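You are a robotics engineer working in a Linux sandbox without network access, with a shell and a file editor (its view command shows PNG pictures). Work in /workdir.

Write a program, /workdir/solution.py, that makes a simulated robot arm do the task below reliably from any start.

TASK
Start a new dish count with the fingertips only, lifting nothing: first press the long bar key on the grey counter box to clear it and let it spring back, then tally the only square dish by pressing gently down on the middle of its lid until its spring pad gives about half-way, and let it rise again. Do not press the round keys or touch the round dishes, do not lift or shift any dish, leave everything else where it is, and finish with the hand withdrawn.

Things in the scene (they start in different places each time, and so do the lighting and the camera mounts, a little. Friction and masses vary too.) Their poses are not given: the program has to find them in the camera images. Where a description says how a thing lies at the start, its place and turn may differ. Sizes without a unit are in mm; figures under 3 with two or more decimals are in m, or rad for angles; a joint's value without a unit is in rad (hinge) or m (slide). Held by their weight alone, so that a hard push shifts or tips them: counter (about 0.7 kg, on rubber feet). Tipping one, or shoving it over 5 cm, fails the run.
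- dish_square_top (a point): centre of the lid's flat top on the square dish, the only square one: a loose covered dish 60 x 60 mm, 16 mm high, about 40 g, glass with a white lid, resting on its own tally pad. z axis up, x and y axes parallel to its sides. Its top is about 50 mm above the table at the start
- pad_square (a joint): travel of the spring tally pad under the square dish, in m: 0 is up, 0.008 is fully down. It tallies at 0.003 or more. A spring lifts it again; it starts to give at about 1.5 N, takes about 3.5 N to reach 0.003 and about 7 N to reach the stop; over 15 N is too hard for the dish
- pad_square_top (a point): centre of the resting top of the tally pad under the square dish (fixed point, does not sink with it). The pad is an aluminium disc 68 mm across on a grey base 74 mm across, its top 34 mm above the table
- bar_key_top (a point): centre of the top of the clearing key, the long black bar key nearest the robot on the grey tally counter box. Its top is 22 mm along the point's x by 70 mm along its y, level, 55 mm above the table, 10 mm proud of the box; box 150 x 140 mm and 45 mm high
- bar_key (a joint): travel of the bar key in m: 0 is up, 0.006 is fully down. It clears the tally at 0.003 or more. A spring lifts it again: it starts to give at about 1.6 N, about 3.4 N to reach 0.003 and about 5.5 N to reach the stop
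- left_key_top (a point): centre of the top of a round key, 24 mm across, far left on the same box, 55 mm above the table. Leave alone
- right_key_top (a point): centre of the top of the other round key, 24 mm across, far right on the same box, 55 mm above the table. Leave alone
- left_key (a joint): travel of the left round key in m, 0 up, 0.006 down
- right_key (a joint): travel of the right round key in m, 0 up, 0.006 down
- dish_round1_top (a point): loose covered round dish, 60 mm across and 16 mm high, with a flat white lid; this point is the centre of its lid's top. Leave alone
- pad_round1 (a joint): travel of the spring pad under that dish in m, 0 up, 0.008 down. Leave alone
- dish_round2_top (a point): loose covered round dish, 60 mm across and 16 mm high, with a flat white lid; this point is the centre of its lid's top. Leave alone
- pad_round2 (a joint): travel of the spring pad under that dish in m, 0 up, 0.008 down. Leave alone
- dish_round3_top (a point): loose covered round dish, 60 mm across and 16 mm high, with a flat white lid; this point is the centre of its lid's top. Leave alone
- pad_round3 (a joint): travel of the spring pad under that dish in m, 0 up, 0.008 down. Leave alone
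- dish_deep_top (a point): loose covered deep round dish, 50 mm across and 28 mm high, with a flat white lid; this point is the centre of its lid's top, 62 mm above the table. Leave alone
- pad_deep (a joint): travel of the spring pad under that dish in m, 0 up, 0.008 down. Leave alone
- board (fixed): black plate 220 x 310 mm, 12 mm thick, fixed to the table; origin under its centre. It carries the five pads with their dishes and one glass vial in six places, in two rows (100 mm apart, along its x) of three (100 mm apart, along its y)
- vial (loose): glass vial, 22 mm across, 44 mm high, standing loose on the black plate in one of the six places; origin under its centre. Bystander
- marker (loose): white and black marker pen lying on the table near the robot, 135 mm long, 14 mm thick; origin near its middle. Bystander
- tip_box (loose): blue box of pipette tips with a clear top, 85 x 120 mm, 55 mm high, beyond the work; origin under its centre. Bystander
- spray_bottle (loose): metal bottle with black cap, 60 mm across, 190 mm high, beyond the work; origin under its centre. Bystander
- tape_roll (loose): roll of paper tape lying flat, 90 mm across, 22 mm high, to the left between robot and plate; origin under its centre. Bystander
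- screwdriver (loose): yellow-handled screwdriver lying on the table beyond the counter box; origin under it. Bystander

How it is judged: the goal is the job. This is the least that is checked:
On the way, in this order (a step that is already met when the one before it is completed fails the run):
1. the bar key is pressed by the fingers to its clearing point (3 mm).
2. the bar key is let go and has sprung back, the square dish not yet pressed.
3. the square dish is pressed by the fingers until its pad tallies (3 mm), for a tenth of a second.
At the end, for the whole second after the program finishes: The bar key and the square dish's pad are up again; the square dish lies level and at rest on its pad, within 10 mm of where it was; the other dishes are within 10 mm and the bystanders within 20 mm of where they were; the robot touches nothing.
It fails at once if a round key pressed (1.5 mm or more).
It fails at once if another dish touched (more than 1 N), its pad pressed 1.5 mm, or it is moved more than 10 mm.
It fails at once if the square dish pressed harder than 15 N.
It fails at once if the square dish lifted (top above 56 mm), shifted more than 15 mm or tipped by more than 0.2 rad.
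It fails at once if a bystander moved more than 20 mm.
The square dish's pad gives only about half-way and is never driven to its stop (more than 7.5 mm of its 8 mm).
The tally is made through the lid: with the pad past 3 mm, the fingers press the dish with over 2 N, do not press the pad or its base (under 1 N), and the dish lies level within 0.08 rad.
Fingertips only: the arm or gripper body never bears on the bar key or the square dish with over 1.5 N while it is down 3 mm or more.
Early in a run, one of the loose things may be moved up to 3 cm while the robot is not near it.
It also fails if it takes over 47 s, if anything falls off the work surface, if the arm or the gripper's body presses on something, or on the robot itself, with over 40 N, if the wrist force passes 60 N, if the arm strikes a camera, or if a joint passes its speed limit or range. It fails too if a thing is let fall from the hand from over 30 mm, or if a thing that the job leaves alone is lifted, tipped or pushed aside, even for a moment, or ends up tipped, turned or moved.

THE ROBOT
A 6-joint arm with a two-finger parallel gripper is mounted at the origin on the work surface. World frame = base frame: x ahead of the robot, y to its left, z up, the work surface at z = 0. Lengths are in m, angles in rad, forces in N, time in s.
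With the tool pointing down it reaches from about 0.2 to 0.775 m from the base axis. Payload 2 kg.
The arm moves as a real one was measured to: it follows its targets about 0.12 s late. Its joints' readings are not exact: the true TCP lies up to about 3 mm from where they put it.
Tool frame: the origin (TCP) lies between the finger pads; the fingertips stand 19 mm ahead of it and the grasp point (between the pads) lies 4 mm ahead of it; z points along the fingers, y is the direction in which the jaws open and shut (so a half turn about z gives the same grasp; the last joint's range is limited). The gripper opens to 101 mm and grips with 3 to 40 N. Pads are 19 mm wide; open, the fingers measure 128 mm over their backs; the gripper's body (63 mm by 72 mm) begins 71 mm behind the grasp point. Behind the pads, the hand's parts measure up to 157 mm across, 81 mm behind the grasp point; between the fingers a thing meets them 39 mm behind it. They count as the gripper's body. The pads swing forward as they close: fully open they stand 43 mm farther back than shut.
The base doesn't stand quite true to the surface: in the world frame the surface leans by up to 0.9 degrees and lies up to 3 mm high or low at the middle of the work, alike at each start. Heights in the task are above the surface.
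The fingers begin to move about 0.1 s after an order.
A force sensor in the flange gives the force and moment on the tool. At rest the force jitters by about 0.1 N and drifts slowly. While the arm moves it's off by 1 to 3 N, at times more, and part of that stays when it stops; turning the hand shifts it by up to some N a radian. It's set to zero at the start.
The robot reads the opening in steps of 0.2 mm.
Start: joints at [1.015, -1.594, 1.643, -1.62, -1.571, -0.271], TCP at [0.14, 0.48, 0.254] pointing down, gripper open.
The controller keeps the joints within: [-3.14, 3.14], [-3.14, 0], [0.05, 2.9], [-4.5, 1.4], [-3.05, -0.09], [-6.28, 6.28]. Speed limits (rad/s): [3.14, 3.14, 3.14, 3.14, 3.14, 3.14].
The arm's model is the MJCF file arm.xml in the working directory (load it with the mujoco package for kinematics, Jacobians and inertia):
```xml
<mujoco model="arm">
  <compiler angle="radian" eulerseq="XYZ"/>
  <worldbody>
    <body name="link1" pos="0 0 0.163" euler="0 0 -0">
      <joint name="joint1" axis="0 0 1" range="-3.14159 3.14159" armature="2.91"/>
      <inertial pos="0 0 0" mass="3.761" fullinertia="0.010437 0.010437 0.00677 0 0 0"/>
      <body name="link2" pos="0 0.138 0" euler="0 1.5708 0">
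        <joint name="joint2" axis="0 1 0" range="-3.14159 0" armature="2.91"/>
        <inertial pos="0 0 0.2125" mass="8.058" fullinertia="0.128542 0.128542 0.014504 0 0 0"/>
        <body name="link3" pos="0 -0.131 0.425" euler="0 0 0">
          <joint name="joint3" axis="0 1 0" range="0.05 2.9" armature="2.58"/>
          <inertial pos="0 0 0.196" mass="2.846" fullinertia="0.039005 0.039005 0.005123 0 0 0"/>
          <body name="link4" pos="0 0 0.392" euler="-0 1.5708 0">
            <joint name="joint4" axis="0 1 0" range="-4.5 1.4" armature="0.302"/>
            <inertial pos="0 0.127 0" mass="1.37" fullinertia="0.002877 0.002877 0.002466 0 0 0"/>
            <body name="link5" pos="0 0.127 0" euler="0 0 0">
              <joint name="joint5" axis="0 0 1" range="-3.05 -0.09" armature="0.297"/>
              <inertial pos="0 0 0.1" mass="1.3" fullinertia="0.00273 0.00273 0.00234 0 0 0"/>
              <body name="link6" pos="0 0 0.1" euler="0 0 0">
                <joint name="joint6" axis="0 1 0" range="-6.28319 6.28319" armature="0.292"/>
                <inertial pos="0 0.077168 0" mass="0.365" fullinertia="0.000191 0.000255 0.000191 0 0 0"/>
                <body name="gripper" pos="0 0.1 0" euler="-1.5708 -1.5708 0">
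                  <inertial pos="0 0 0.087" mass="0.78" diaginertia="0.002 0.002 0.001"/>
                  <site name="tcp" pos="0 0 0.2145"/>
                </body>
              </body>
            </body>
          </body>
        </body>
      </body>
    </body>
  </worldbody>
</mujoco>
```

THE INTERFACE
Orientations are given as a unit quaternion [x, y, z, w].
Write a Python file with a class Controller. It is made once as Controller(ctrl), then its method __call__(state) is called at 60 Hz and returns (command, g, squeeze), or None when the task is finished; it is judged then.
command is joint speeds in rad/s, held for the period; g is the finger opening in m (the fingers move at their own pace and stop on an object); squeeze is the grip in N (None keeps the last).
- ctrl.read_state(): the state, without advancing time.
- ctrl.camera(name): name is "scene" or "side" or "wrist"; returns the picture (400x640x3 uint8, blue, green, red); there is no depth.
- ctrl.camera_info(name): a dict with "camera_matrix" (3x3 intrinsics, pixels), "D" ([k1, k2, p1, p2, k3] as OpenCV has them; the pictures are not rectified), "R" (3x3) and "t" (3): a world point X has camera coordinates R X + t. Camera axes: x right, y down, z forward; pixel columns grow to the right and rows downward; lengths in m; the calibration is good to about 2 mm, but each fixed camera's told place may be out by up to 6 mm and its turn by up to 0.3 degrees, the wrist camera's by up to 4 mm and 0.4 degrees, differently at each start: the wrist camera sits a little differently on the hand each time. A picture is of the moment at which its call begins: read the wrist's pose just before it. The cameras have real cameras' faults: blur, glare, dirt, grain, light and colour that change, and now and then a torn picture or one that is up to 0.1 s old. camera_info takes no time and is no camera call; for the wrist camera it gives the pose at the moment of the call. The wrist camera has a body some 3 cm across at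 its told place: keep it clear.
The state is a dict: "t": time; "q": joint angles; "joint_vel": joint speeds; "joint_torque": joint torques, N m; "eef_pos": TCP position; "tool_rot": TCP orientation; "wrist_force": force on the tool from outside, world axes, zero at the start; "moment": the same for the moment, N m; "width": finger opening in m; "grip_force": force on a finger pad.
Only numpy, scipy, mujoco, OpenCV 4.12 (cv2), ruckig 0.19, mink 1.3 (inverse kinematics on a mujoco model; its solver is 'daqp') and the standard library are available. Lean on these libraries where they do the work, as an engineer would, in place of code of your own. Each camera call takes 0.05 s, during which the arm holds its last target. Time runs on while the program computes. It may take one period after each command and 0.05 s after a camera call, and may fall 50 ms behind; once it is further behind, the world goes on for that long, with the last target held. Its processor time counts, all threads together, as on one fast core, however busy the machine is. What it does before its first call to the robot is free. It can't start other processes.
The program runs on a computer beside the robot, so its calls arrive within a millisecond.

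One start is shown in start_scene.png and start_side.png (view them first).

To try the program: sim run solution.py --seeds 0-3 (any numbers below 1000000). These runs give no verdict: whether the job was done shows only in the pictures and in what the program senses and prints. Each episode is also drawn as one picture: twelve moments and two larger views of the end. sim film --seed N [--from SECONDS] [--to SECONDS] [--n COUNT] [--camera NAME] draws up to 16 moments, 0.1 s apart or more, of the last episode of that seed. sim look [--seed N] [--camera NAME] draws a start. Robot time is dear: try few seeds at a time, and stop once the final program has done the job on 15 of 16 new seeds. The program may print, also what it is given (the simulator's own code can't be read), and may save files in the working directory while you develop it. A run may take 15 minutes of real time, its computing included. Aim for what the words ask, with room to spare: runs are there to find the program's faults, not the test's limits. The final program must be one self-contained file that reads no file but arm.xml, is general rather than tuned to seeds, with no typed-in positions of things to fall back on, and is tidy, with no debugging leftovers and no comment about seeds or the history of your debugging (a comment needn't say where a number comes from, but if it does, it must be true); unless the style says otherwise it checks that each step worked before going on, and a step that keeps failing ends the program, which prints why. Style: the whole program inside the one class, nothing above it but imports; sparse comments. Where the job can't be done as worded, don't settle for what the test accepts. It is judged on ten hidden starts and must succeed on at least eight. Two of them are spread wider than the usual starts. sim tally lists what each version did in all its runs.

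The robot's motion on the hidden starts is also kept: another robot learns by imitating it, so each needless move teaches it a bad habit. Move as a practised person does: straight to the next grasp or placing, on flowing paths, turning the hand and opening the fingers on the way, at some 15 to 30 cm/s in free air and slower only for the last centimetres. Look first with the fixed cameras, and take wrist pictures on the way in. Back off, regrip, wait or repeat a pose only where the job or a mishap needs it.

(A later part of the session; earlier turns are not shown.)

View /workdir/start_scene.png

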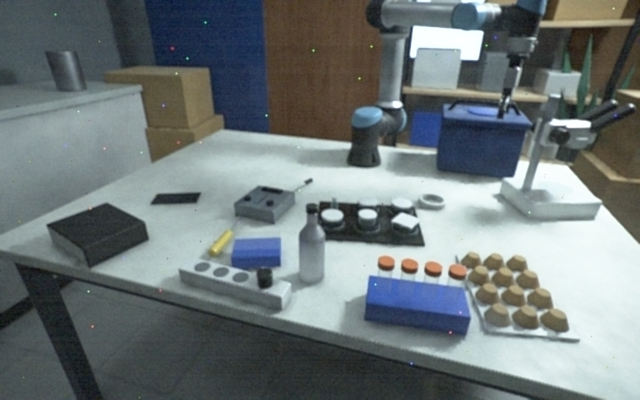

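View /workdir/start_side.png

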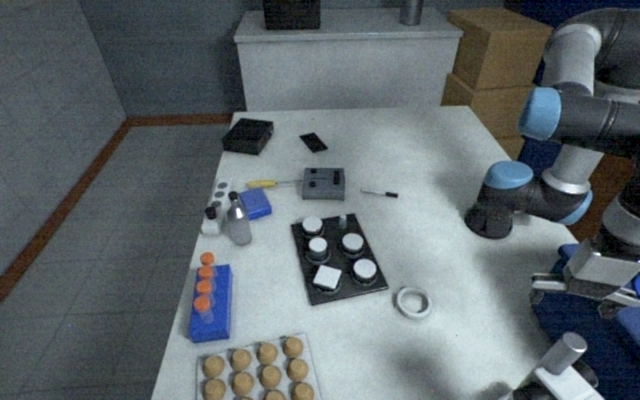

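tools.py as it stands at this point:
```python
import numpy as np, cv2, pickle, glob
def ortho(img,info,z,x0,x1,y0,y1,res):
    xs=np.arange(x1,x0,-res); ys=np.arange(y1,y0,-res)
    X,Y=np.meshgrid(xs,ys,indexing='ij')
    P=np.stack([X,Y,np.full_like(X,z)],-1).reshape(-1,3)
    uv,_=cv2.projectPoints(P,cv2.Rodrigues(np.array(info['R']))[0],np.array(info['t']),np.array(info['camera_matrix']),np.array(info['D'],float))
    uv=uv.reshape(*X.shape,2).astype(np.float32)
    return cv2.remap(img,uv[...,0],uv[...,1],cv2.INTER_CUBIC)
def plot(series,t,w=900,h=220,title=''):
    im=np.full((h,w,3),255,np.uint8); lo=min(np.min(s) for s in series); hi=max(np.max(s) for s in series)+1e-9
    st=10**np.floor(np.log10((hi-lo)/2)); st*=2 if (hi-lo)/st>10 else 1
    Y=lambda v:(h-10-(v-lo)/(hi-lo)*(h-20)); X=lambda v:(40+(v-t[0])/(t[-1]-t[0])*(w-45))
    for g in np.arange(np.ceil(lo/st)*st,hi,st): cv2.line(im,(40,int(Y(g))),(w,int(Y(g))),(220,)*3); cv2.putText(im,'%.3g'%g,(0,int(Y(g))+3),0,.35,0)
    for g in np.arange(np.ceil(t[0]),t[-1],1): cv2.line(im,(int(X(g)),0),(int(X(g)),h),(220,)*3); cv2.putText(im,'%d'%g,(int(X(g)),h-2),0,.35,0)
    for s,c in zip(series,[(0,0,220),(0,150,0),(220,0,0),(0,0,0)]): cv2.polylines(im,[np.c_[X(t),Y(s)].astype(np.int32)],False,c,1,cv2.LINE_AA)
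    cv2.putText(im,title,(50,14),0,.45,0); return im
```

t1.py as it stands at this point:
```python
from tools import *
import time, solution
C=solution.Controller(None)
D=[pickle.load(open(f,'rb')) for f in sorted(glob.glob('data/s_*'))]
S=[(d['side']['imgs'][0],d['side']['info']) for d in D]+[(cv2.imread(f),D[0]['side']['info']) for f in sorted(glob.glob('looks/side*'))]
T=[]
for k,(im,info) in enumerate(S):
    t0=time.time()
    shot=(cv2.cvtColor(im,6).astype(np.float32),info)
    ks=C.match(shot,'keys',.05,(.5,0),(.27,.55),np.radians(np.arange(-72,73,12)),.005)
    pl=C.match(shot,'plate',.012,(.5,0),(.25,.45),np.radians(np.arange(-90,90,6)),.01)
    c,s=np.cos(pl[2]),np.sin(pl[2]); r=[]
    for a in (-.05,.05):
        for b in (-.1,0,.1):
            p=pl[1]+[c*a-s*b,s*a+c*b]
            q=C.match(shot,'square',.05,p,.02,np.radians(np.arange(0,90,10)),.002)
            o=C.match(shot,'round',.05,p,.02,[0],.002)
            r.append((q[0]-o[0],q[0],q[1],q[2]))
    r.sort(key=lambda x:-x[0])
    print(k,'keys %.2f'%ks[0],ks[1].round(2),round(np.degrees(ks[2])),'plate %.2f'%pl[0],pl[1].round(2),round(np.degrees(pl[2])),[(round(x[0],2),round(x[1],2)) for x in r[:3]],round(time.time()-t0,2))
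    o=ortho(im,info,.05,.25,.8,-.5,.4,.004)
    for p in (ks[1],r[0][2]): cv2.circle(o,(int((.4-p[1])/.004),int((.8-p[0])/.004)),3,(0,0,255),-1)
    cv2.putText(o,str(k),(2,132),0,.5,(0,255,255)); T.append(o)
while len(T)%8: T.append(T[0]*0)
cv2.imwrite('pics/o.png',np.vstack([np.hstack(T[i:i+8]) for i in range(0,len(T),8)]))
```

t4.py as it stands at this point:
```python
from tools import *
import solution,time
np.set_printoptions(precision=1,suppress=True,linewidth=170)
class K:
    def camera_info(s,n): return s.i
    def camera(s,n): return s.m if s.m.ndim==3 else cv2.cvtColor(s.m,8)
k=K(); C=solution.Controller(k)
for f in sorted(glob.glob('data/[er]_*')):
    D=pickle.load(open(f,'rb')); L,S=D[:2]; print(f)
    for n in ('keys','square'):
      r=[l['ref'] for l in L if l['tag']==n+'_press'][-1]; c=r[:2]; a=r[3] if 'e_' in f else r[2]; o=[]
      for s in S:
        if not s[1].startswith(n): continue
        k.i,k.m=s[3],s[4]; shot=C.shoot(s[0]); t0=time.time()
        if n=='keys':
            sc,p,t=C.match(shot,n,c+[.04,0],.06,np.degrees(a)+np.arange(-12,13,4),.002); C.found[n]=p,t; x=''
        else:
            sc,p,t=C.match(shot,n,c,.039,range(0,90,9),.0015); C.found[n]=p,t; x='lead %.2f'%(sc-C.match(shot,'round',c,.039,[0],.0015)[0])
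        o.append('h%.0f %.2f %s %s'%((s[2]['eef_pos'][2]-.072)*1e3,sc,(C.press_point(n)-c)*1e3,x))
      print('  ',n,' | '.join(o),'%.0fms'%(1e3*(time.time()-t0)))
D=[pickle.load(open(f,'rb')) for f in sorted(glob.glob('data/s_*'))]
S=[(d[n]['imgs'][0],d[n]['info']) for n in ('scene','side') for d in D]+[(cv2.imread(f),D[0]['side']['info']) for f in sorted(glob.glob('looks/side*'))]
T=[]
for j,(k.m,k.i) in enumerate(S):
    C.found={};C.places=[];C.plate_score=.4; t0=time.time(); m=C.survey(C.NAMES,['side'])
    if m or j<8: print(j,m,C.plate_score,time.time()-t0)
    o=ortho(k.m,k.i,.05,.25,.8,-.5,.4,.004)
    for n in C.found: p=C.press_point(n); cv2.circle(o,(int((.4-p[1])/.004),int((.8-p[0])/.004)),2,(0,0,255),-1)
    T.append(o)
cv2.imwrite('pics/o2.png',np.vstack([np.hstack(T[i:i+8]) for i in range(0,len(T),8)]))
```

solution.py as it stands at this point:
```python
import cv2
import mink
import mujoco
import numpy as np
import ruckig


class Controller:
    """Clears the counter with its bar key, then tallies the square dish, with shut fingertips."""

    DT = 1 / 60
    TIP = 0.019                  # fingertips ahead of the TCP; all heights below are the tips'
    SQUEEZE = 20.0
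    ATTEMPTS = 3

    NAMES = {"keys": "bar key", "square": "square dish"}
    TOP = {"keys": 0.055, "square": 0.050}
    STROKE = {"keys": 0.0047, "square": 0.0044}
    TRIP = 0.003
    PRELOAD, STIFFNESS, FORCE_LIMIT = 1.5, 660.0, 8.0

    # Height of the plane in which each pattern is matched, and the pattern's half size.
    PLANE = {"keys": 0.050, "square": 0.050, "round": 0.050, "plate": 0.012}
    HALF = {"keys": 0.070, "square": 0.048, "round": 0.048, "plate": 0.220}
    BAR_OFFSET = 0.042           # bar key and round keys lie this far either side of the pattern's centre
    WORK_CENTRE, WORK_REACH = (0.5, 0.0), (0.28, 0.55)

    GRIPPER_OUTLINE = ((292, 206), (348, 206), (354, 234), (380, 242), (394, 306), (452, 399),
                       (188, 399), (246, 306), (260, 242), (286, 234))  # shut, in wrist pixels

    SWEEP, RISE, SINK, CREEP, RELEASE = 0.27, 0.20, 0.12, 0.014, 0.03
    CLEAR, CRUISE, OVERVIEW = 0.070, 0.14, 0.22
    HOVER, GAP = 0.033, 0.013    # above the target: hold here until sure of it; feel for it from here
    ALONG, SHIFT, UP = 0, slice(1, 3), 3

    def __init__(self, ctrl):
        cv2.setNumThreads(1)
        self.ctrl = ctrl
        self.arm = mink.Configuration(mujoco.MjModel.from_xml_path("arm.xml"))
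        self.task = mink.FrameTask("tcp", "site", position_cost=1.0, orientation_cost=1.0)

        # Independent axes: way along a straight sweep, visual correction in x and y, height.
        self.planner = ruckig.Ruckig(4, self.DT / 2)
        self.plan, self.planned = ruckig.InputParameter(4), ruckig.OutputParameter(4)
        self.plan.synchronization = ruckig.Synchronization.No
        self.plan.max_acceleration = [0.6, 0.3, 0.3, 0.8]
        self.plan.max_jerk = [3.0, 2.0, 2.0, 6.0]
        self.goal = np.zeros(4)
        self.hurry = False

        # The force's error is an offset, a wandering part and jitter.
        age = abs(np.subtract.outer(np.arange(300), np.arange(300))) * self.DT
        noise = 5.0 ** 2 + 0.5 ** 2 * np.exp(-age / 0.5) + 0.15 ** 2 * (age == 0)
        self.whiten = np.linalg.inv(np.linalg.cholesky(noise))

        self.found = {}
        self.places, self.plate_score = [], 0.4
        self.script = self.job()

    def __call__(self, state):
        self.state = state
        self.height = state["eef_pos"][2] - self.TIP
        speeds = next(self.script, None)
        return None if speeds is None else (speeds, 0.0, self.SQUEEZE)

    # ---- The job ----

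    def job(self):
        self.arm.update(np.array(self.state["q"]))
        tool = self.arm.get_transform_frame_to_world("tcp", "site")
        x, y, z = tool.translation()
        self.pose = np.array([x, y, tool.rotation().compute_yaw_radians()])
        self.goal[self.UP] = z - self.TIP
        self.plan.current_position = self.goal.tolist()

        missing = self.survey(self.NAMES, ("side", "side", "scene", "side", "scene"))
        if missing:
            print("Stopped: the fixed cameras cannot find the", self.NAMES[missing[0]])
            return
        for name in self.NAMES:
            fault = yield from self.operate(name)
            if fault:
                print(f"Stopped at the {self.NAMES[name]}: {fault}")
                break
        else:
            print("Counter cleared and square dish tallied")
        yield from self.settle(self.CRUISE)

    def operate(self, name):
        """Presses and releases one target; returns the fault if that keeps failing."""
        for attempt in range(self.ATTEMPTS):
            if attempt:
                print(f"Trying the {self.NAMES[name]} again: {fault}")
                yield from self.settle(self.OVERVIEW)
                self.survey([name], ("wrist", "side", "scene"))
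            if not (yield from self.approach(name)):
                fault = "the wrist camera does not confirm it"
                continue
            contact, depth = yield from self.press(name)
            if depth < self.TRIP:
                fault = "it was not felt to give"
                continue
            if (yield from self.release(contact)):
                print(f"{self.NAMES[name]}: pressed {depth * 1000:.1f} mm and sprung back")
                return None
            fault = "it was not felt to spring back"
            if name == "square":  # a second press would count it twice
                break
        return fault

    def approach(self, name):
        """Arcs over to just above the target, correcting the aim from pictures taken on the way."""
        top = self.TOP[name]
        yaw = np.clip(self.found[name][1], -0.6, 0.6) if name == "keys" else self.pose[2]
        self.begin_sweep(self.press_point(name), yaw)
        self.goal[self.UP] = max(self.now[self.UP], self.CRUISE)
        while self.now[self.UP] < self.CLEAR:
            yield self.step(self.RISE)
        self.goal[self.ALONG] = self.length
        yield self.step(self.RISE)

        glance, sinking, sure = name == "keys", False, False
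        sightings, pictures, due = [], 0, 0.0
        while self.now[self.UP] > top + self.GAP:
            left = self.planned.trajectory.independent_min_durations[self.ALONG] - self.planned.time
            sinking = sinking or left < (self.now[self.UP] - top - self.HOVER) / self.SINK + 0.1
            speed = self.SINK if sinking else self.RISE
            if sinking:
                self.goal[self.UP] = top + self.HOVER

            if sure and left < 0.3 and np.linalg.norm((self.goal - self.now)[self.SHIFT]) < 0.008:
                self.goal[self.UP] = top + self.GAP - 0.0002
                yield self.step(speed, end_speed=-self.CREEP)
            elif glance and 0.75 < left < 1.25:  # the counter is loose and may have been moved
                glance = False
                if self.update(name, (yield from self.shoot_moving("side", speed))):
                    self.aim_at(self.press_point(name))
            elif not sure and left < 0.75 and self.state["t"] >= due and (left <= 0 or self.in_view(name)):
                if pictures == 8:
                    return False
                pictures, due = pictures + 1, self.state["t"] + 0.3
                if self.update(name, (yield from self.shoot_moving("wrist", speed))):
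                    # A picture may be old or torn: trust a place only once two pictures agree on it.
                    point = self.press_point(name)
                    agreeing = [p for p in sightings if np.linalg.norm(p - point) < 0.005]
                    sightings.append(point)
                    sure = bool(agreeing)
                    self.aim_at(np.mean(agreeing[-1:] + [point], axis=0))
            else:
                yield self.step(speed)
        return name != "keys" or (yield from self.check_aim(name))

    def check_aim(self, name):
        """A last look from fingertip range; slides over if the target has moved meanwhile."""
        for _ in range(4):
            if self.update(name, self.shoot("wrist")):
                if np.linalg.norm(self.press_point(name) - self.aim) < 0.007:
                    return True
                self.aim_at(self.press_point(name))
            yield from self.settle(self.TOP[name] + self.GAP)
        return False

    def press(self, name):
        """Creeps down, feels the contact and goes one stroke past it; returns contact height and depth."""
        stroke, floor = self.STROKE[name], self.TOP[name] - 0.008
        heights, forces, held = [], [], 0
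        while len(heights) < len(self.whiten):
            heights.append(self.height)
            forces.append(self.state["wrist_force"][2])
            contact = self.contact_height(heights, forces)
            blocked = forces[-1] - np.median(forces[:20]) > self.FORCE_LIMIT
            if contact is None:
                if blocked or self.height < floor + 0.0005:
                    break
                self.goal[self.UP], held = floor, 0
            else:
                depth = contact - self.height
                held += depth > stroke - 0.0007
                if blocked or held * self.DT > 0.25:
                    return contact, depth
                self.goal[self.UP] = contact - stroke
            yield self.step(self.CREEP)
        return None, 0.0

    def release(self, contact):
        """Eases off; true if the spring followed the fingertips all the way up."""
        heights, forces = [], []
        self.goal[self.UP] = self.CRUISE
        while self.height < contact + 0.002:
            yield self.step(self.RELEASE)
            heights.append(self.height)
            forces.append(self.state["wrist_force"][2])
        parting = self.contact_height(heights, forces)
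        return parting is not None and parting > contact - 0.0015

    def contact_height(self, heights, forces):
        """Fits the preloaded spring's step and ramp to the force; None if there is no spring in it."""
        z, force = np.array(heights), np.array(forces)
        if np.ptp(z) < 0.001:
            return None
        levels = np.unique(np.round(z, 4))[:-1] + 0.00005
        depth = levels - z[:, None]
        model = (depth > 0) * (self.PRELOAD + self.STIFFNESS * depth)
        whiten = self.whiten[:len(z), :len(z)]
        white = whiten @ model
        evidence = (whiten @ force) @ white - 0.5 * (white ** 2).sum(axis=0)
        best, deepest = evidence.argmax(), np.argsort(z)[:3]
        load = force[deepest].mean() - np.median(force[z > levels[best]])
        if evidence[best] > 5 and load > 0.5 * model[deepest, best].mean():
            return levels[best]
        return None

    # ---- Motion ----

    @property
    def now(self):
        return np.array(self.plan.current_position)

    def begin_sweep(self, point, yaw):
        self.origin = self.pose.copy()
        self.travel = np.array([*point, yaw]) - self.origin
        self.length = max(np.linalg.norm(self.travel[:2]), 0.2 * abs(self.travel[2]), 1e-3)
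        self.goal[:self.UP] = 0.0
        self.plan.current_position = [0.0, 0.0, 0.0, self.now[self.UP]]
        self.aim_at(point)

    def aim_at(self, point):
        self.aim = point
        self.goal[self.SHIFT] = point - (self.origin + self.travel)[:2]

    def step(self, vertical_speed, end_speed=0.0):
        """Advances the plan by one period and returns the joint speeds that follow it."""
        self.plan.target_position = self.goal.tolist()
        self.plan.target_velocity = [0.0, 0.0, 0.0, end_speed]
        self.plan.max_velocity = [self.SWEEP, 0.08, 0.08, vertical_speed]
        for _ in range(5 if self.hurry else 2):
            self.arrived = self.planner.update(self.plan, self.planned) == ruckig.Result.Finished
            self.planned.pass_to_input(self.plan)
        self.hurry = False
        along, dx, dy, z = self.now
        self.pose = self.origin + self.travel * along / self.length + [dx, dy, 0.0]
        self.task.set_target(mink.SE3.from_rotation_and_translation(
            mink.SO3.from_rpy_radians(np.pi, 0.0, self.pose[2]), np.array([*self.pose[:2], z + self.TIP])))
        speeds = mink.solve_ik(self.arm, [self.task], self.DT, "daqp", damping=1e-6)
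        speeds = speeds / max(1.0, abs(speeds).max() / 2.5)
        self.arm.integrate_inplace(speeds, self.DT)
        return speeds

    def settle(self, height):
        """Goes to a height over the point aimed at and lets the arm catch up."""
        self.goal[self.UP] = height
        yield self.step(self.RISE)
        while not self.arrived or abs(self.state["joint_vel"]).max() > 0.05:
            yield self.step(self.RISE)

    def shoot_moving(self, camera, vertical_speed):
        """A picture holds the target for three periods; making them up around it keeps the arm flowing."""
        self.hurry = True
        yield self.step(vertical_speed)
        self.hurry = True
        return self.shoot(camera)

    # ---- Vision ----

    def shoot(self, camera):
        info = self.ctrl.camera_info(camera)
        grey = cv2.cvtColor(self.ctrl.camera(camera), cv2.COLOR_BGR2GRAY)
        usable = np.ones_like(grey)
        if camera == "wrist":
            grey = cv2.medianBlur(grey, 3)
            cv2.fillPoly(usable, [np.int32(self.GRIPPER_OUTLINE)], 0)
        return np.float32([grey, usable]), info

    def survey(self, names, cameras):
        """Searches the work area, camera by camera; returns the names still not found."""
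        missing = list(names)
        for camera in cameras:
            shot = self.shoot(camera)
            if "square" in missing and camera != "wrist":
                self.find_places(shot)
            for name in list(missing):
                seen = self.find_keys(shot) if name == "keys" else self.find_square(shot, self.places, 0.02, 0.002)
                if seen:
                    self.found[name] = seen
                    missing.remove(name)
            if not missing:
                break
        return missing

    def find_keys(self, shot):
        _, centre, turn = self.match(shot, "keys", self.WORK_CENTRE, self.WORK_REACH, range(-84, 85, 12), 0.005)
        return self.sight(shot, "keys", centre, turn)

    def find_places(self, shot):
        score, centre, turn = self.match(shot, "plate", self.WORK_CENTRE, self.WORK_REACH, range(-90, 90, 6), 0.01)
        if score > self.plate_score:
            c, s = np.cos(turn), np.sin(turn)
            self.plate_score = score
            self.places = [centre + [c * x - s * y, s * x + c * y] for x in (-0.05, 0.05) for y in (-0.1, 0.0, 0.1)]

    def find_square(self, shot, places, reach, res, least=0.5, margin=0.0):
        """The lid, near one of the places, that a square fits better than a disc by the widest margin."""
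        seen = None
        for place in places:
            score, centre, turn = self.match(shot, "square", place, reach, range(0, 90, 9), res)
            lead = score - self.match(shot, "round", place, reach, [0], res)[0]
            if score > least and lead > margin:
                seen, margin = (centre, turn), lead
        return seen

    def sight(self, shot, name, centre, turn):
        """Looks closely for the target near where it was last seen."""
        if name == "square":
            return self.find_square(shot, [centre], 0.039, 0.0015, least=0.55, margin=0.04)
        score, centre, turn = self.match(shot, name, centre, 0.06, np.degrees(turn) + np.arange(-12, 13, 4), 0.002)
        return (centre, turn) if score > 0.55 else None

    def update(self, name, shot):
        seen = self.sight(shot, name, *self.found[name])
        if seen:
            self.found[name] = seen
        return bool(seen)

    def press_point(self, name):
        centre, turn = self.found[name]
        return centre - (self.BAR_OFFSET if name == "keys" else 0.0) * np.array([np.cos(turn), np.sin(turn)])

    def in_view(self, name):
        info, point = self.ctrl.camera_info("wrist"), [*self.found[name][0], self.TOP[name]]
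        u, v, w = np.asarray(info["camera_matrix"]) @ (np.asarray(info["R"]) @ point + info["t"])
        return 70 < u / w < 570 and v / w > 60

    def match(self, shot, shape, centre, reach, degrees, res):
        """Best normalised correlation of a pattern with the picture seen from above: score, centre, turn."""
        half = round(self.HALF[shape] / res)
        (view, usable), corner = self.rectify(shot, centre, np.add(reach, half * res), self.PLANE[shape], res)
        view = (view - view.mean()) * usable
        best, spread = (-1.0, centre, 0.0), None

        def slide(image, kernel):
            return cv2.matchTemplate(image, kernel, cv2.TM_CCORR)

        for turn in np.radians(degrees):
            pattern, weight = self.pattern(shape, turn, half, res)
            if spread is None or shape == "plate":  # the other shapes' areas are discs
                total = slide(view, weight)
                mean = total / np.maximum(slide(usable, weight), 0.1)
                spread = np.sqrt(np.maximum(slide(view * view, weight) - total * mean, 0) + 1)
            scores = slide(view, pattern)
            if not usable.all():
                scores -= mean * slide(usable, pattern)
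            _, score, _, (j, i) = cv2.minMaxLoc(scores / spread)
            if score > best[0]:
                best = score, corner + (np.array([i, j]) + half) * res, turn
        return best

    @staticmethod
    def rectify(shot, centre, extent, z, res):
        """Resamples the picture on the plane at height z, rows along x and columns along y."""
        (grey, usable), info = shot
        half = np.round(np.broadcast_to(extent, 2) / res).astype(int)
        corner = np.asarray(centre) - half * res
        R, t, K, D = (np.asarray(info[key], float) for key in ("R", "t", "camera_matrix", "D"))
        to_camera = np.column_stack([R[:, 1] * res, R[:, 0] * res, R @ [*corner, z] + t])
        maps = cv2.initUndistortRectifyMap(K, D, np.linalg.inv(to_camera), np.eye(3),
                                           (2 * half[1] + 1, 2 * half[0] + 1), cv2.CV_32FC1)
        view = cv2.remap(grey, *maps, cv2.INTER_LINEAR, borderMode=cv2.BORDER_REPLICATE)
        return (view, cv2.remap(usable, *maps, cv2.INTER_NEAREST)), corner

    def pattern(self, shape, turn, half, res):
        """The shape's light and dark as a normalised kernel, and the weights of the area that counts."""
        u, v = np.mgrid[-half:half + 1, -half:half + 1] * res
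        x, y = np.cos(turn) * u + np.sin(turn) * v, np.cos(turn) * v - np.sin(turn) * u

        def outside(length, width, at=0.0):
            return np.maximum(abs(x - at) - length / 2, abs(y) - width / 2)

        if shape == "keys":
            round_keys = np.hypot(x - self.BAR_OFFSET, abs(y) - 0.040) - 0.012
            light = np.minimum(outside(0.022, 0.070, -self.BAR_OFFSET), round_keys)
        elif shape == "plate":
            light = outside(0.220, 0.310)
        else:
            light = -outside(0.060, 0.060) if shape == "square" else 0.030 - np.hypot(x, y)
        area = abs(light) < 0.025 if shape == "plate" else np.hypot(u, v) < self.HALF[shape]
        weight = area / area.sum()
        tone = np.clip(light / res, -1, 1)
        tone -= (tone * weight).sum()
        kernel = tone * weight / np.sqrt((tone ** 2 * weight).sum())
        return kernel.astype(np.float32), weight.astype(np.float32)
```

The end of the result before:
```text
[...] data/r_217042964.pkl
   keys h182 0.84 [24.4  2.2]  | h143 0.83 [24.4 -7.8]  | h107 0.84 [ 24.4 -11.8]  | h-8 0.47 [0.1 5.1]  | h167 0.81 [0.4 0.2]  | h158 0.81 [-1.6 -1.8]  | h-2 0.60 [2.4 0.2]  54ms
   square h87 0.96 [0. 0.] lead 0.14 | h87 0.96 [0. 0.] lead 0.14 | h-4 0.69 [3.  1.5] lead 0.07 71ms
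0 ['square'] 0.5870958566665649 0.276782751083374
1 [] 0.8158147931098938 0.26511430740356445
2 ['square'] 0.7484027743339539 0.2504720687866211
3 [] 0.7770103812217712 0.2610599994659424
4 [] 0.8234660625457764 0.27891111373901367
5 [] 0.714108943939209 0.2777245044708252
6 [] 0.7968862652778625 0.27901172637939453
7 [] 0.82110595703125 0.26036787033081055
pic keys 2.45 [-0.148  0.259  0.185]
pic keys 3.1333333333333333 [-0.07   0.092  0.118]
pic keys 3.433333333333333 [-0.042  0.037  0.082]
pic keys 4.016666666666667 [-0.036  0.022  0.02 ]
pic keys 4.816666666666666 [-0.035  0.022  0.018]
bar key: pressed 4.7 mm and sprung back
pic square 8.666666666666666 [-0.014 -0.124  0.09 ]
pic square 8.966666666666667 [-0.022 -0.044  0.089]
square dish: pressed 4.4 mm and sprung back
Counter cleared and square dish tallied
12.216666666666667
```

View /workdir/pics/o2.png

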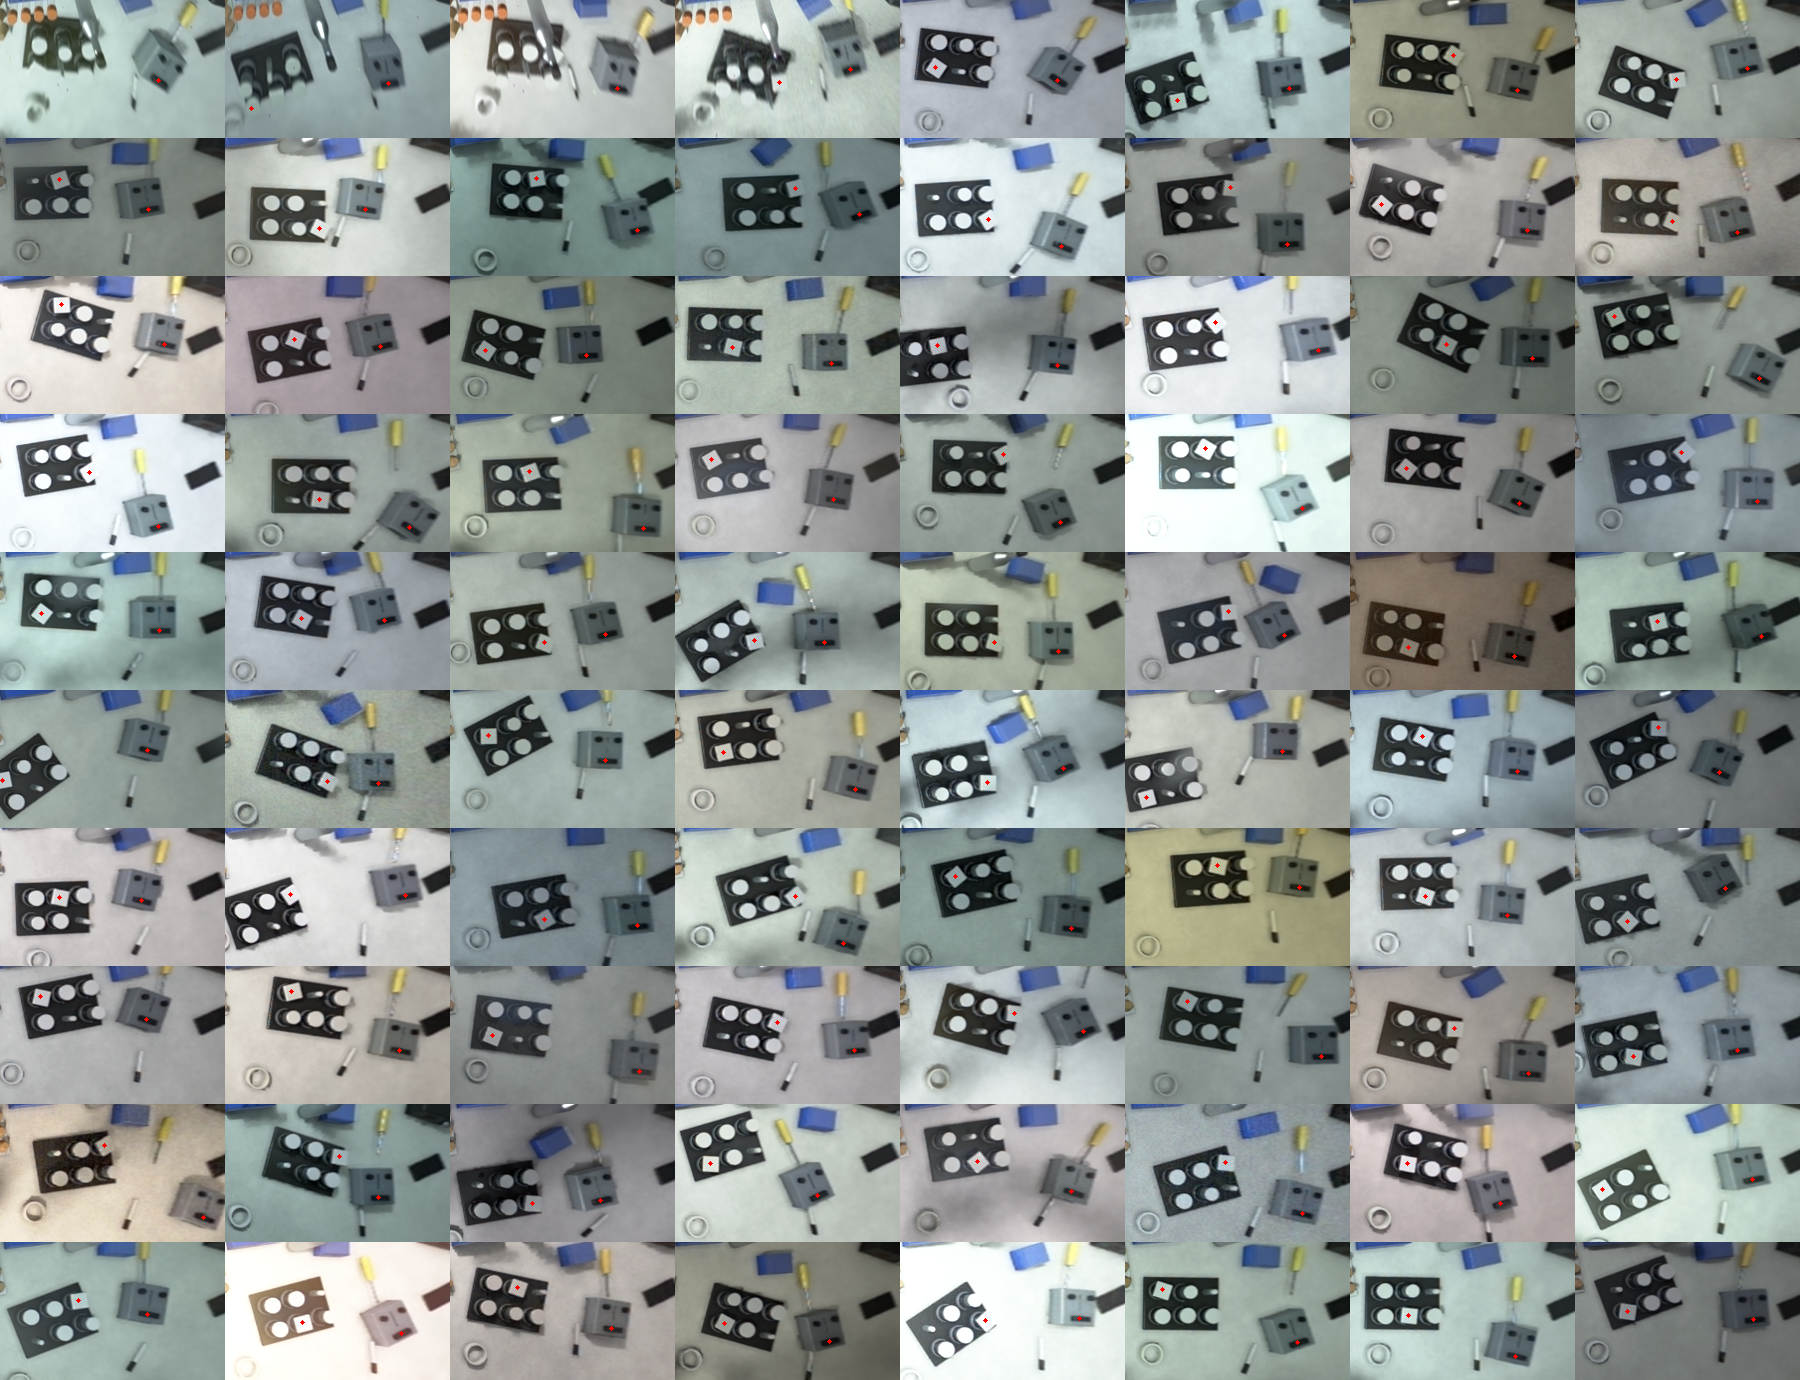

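```bash
cd /workdir; cat > t5.py <<'E'
from tools import *
import time,sys
src=open('solution.py').read()
def mk(rect,line,log,half):
    s=src.replace('HALF = {"keys": 0.070','HALF = {"keys": %g'%half)
    if rect: s=s.replace('        weight = area /','        if shape=="keys": area=outside(%g,%g)<0\n        weight = area /'%rect).replace('or shape == "plate":  #','or shape in ("plate","keys"):  #')
    if line: s=s.replace('round_keys)\n','np.minimum(round_keys,outside(.064,.003,.018)))\n')
    g={}; exec(s,g); return g['Controller']
class K:
    def camera_info(s,n): return s.i
    def camera(s,n): return s.m if s.m.ndim==3 else cv2.cvtColor(s.m,8)
k=K()
D=[pickle.load(open(f,'rb')) for f in sorted(glob.glob('data/s_*'))]
S=[(d[n]['imgs'][0],d[n]['info']) for n in ('scene','side') for d in D]+[(cv2.imread(f),D[0]['side']['info']) for f in sorted(glob.glob('looks/side*'))]
for v in [(None,0,0,.07),((.122,.118),0,0,.08),((.122,.118),1,0,.08),((.134,.126),1,0,.09)]:
    C=mk(*v)(k); T=[];Fp=[];Fi=[];Ff=[]
    for j,(k.m,k.i) in enumerate(S):
        shot=C.shoot('side')
        sc,p,t=C.match(shot,'keys',(.5,-.29),(.16,.17),range(-48,49,12),.005); T.append(sc)
        Fi.append(C.match(shot,'keys',p,.02,np.degrees(t)+np.arange(-12,13,4),.002)[0])
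        uv=k.i['camera_matrix']@(k.i['R']@np.r_[p,.05]+k.i['t']); u=np.ones((400,640),np.float32); cv2.circle(u,(int(uv[0]/uv[2]),int(uv[1]/uv[2])),22,0,-1); shot[0][1]=u
        sc,p,t=C.match(shot,'keys',C.WORK_CENTRE,C.WORK_REACH,range(-84,85,12),.005); Fp.append(sc)
        if sc>T[-1]: print('   fp',j,p,t,sc,T[-1])
    low=[]
    for f in sorted(glob.glob('data/[er]_*')):
        L,SS=pickle.load(open(f,'rb'))[:2]; r=[l['ref'] for l in L if l['tag']=='keys_press'][-1]; a=r[3] if 'e_' in f else r[2]
        for s in SS:
            if s[1] in('keys_wait','keys_rel','keys_hold'):
                k.i,k.m=s[3],s[4]; low.append(round(C.match(C.shoot('wrist'),'keys',r[:2]+[.04,0],.05,np.degrees(a)+np.arange(-12,13,4),.002)[0],2))
    print(v,'true min %.2f false max %.2f min margin %.2f fine min %.2f'%(min(T),max(Fp),min(np.subtract(T,Fp)),min(Fi)),low)
E
python t5.py
```

```text
(None, 0, 0, 0.07) true min 0.77 false max 0.73 min margin 0.12 fine min 0.77 [0.7, 0.62, 0.65, 0.58, 0.63, 0.58, 0.61, 0.47, 0.6]
((0.122, 0.118), 0, 0, 0.08) true min 0.79 false max 0.68 min margin 0.17 fine min 0.82 [0.69, 0.61, 0.67, 0.6, 0.64, 0.59, 0.62, 0.49, 0.61]
((0.122, 0.118), 1, 0, 0.08) true min 0.78 false max 0.66 min margin 0.17 fine min 0.79 [0.71, 0.64, 0.68, 0.63, 0.66, 0.62, 0.63, 0.52, 0.64]
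((0.134, 0.126), 1, 0, 0.09) true min 0.74 false max 0.66 min margin 0.15 fine min 0.76 [0.7, 0.63, 0.67, 0.62, 0.65, 0.61, 0.62, 0.5, 0.63]
```

```bash
cd /workdir; python -c "
import cv2,numpy as np
im=cv2.imread('pics/o2.png'); h,w=im.shape[0]//10,im.shape[1]//8
for j in range(80):
    t=im[j//8*h:j//8*h+h,j%8*w:j%8*w+w]; m=(t==[0,0,255]).all(2); n=cv2.connectedComponents(m.astype('u1'))[0]-1
    if n!=2: print(j,n)
cv2.imwrite('pics/o.png',cv2.resize(np.hstack([im[j//8*h:j//8*h+h,j%8*w:j%8*w+w] for j in (15,24)]),None,fx=3,fy=3))"
```

View /workdir/pics/o.png

```text
0 1
2 1
```

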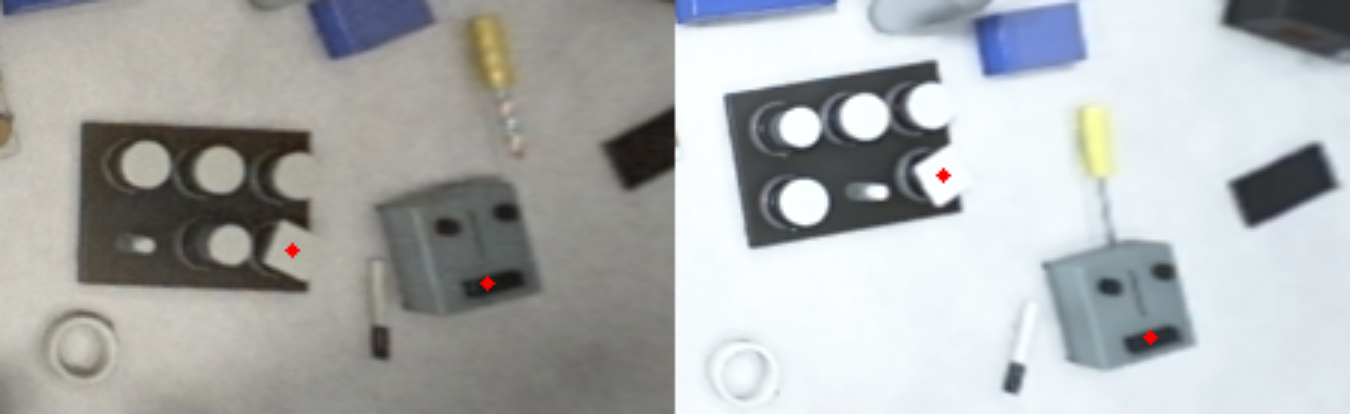

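```bash
cd /workdir; python - <<'E'
s=open('solution.py').read()
def rep(a,b):
    global s
    assert s.count(a)==1,a
    s=s.replace(a,b)
rep('''        return self.sight(shot, "keys", centre, turn)''','''        return self.sight(shot, "keys", centre, turn, least=0.7)''')
rep("def sight(self, shot, name, centre, turn):","def sight(self, shot, name, centre, turn, least):")
rep("least=0.55, margin=0.04","least, margin=0.04")
rep("if score > 0.55","if score > least")
rep("def update(self, name, shot):","def update(self, name, shot, least=0.58):")
rep("self.sight(shot, name, *self.found[name])","self.sight(shot, name, *self.found[name], least)")
rep('''self.update(name, self.shoot("wrist")):''','''self.update(name, self.shoot("wrist"), least=0.4):  # the fingers hide part of it''')
rep('''self.shoot_moving("side", speed))):''','''self.shoot_moving("side", speed)), least=0.7):''')
rep('("side", "side", "scene", "side", "scene")','("side", "side", "side", "scene", "scene")')
open('solution.py','w').write(s)
E
cat solution.py wrap.txt > dev.py; sim run dev.py --seeds 5-8 | tee out.txt; python ana.py $(grep -o 'data/r_.*pkl' out.txt)
```

View /workdir/pics/o.png

```text
seed 5: ran (13.98 s)
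  peaks (forces smoothed over 0.04 s; joint_speed as a share of its limit): {'wrist_N': 4.68, 'joint_speed': 0.27}
  printed:
    bar key: pressed 4.5 mm and sprung back
    square dish: pressed 4.1 mm and sprung back
    Counter cleared and square dish tallied
    data/r_217398290.pkl
seed 6: ran (12.6 s)
  peaks (forces smoothed over 0.04 s; joint_speed as a share of its limit): {'wrist_N': 4.55, 'joint_speed': 0.26}
  printed:
    bar key: pressed 4.4 mm and sprung back
    square dish: pressed 4.0 mm and sprung back
    Counter cleared and square dish tallied
    data/r_217398998.pkl
seed 7: ran (13.28 s)
  peaks (forces smoothed over 0.04 s; joint_speed as a share of its limit): {'wrist_N': 4.65, 'joint_speed': 0.27}
  printed:
    bar key: pressed 4.5 mm and sprung back
    square dish: pressed 4.1 mm and sprung back
    Counter cleared and square dish tallied
    data/r_217402946.pkl
seed 8: ran (12.65 s)
  peaks (forces smoothed over 0.04 s; joint_speed as a share of its limit): {'wrist_N': 4.69, 'joint_speed': 0.34}
  printed:
    bar key: pressed 4.5 mm and sprung back
    square dish: pressed 4.0 mm and sprung back
    Counter cleared and square dish tallied
    data/r_217395554.pkl
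seed 5 drawn, picture: /workdir/pics/film_14_5.png
seed 6 drawn, picture: /workdir/pics/film_14_6.png
seed 7 drawn, picture: /workdir/pics/film_14_7.png
seed 8 drawn, picture: /workdir/pics/film_14_8.png
4 run
data/r_217398290.pkl T 12.7 cpu [ 63.   69.4 252.3] gaps [66.7 66.7 66.7] t1 0.0667
   keys [ 475.1 -309.9] si@0.0 0.83 [28.8 -3.8] | si@0.0 0.85 [26.3 -0.9] | si@2.7 0.85 [26.3 -0.9] | wr@3.2 0.84 [ 26.3 -12.9] | wr@3.5 0.84 [ 26.3 -14.9] | wr@4.2 0.53 [0. 0.] | wr@5.1 0.68 [ 4.3 -2.9]
      contact 54.9 maxdepth 4.5 Fheld 4.1 Fmax 4.2 xy-off-at-contact 0.0
   square [532.  137.3] si@0.0 0.71 [-1.5  3. ] | wr@9.0 0.96 [0. 0.] | wr@9.3 0.96 [0. 0.]
      contact 53.5 maxdepth 4.1 Fheld 4.4 Fmax 4.7 xy-off-at-contact 0.0
data/r_217398998.pkl T 11.3 cpu [ 59.7  60.3 271.5] gaps [66.7 66.7 66.7] t1 0.0667
   keys [ 564.6 -302.1] si@0.0 0.87 [-28.  15.] | si@0.0 0.83 [-28.  15.] | si@2.7 0.83 [-28.  13.] | wr@3.2 0.87 [0. 1.] | wr@3.5 0.86 [ 0. -1.] | wr@4.2 0.71 [0. 1.]
      contact 55.1 maxdepth 4.4 Fheld 4.6 Fmax 4.8 xy-off-at-contact 0.0
   square [612.7 -24.1] si@0.0 0.70 [0.  7.5] | wr@7.5 0.95 [0.  1.5] | wr@7.8 0.91 [ 0.  -1.5]
      contact 52.1 maxdepth 4.0 Fheld 3.7 Fmax 3.9 xy-off-at-contact 0.0
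data/r_217402946.pkl T 12.0 cpu [ 62.2  62.5 280.7] gaps [66.7 66.7 66.7] t1 0.0667
   keys [ 472.7 -283.3] si@0.0 0.88 [16.3 14.6] | si@0.0 0.85 [15.7 19.4] | si@2.5 0.85 [15.7 19.4] | wr@3.0 0.88 [ 0.3 -1.4] | wr@3.3 0.84 [-0.3  1.4] | wr@4.1 0.74 [-0.3  3.4]
      contact 55.2 maxdepth 4.5 Fheld 4.1 Fmax 4.4 xy-off-at-contact 0.0
   square [462.3 308.4] si@0.0 0.95 [ 0.8 -0.8] | wr@8.4 0.70 [-0.7  0.7] | wr@8.8 0.89 [ 0.8 -0.8]
      contact 55.2 maxdepth 4.1 Fheld 3.9 Fmax 4.2 xy-off-at-contact 0.0
data/r_217395554.pkl T 11.3 cpu [ 54.4  55.7 221.4] gaps [66.7 66.7 66.7] t1 0.0667
   keys [ 368.9 -252.3] si@0.0 0.84 [-10. -14.] | si@0.0 0.81 [-9.3 -9.2] | si@2.3 0.82 [-2.  0.] | wr@2.8 0.83 [0. 0.] | wr@3.1 0.83 [0. 0.] | wr@3.9 0.74 [2. 0.]
      contact 55.8 maxdepth 4.6 Fheld 4.8 Fmax 5.1 xy-off-at-contact 0.0
   square [525.  178.5] si@0.0 0.95 [ -3.  -10.5] | wr@7.7 0.93 [0. 0.] | wr@8.0 0.95 [0. 0.]
      contact 54.0 maxdepth 4.1 Fheld 4.8 Fmax 5.1 xy-off-at-contact 0.0
```

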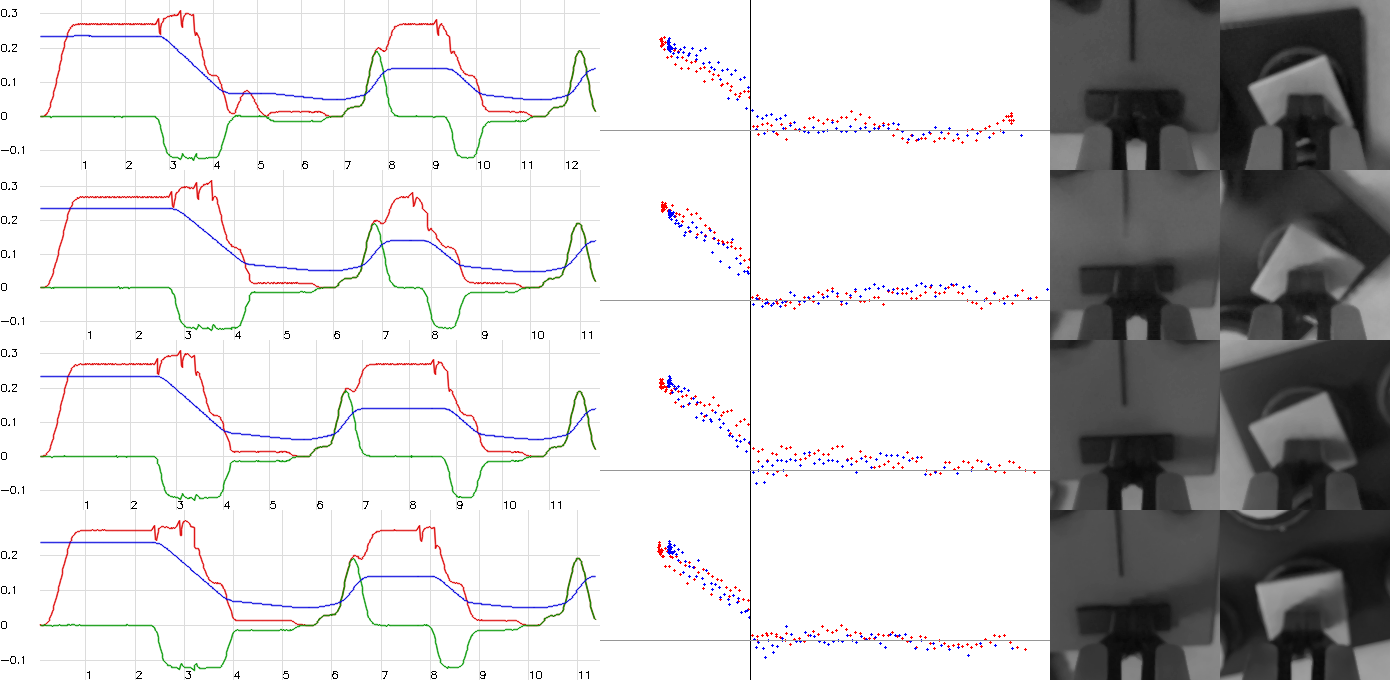

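```bash
cd /workdir; cat > fuzz.py <<'E'
import numpy as np, solution, mink, mujoco, io, contextlib, collections, sys
H=np.array([.01,.01,.08,.12,.14,.14,.11,.09,.08,.05,.04,.04,.02,.01,.02,.01,0,0,.01]); H/=H.sum()
cfg=mink.Configuration(mujoco.MjModel.from_xml_path('arm.xml'))
def run(seed,sig,bad):
    r=np.random.default_rng(seed); q0=np.array([1.015,-1.594,1.643,-1.62,-1.571,-.271]); hist=[q0]*30; S=dict(b=0,dep=[0,0],n=0,vmax=0)
    T={'keys':(np.array([r.uniform(.33,.68),r.uniform(-.45,-.13)]),r.uniform(-.9,.9)),'square':(np.array([r.uniform(.33,.7),r.uniform(-.03,.35)]),0.)}
    dz=r.uniform(-.003,.007,2); tm=r.uniform(1,3.7); mv=r.uniform(-.021,.021,2)
    cen=lambda n:T[n][0]+(n=='keys' and S['n']/60>tm)*mv
    def adv(v):
        hist.append(hist[-1]+v/60); q=H@np.array(hist[:-len(H)-1:-1]); S['v']=(q-S.get('q',q))*60; S['q']=q; cfg.update(q); S['n']+=1
        S['vmax']=max(S['vmax'],abs(S['v']).max()); p=S['p']=cfg.get_transform_frame_to_world('tcp','site').translation()
        S['b']+=-S['b']/20+sig*np.sqrt(2/20)*r.normal(); f=0
        for i,(n,top) in enumerate((('keys',.055),('square',.05))):
            c=cen(n)-(i==0)*.042*np.array([np.cos(T[n][1]),np.sin(T[n][1])]); d=top+dz[i]-p[2]+.019+.0003*-1
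            if d>0 and np.linalg.norm(p[:2]-c)<.02: f=1.5+680*d; S['dep'][i]=max(S['dep'][i],d)
        S['f']=f+S['b']+.15*r.normal()
    class C(solution.Controller):
        def shoot(s,c):
            for _ in range(3): adv(np.zeros(6))
        def in_view(s,n): return True
        def find_places(s,x): pass
        def find_keys(s,x): return cen('keys')+r.normal(0,.006,2),T['keys'][1]
        def find_square(s,*a): return cen('square')+r.normal(0,.006,2),0
        def sight(s,x,n,*a):
            u=r.random()
            return None if u<bad else (cen(n)+r.normal(0,.012 if u<2*bad else .001,2),T[n][1])
    c=C(None); adv(np.zeros(6)); o=io.StringIO()
    with contextlib.redirect_stdout(o):
        while S['n']<3000:
            k=c(dict(t=S['n']/60,q=S['q'],joint_vel=S['v'],eef_pos=S['p'],wrist_force=np.array([0,0,S['f']])))
            if k is None: break
            adv(k[0])
    return [*np.multiply(S['dep'],1e3),S['n']/60,S['vmax']],[l for l in o.getvalue().splitlines() if 'pressed' not in l]
sig,bad,n=float(sys.argv[1]),float(sys.argv[2]),int(sys.argv[3])
R=[run(s,sig,bad) for s in range(n)]; A=np.array([a for a,_ in R])
print(sig,bad,'\n',np.percentile(A,[0,2,50,98,100],axis=0).T.round(1),collections.Counter(l for _,b in R for l in b))
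E
export OMP_NUM_THREADS=1 OPENBLAS_NUM_THREADS=1; python fuzz.py .4 .08 150 & python fuzz.py .8 .08 150 & python fuzz.py 1.2 .0 100 & python fuzz.py .4 .45 60; wait
```

```text
0.4 0.45 
 [[ 0.   0.   0.   4.9  4.9]
 [ 0.   0.   0.   4.5  4.6]
 [12.9 13.1 16.3 27.1 29. ]
 [ 0.7  0.7  0.9  1.2  1.2]] Counter({'Trying the bar key again: the wrist camera does not confirm it': 102, 'Stopped at the bar key: the wrist camera does not confirm it': 43, 'Trying the square dish again: the wrist camera does not confirm it': 17, 'Counter cleared and square dish tallied': 14, 'Stopped at the square dish: the wrist camera does not confirm it': 3})
1.2 0.0 
 [[ 4.1  4.5  4.8  7.7  9.7]
 [ 0.   0.   4.5  7.7  9. ]
 [ 9.7  9.9 11.8 18.4 28.3]
 [ 0.7  0.7  0.9  1.2  1.3]] Counter({'Counter cleared and square dish tallied': 87, 'Stopped at the square dish: it was not felt to spring back': 13, 'Trying the bar key again: it was not felt to spring back': 12, 'Trying the bar key again: it was not felt to give': 4, 'Trying the square dish again: it was not felt to give': 2})
0.4 0.08 
 [[ 4.6  4.6  4.8  4.9  4.9]
 [ 4.3  4.3  4.4  4.6  4.6]
 [ 9.7 10.2 12.  14.6 16.9]
 [ 0.7  0.7  0.8  1.2  1.4]] Counter({'Counter cleared and square dish tallied': 150, 'Trying the bar key again: the wrist camera does not confirm it': 2})
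0.8 0.08 
 [[ 4.6  4.6  4.8  5.   6.2]
 [ 4.3  4.3  4.5  5.3  6.1]
 [ 9.7 10.2 12.  14.6 16.9]
 [ 0.7  0.7  0.8  1.2  1.4]] Counter({'Counter cleared and square dish tallied': 148, 'Trying the bar key again: the wrist camera does not confirm it': 2, 'Stopped at the square dish: it was not felt to spring back': 2})
```

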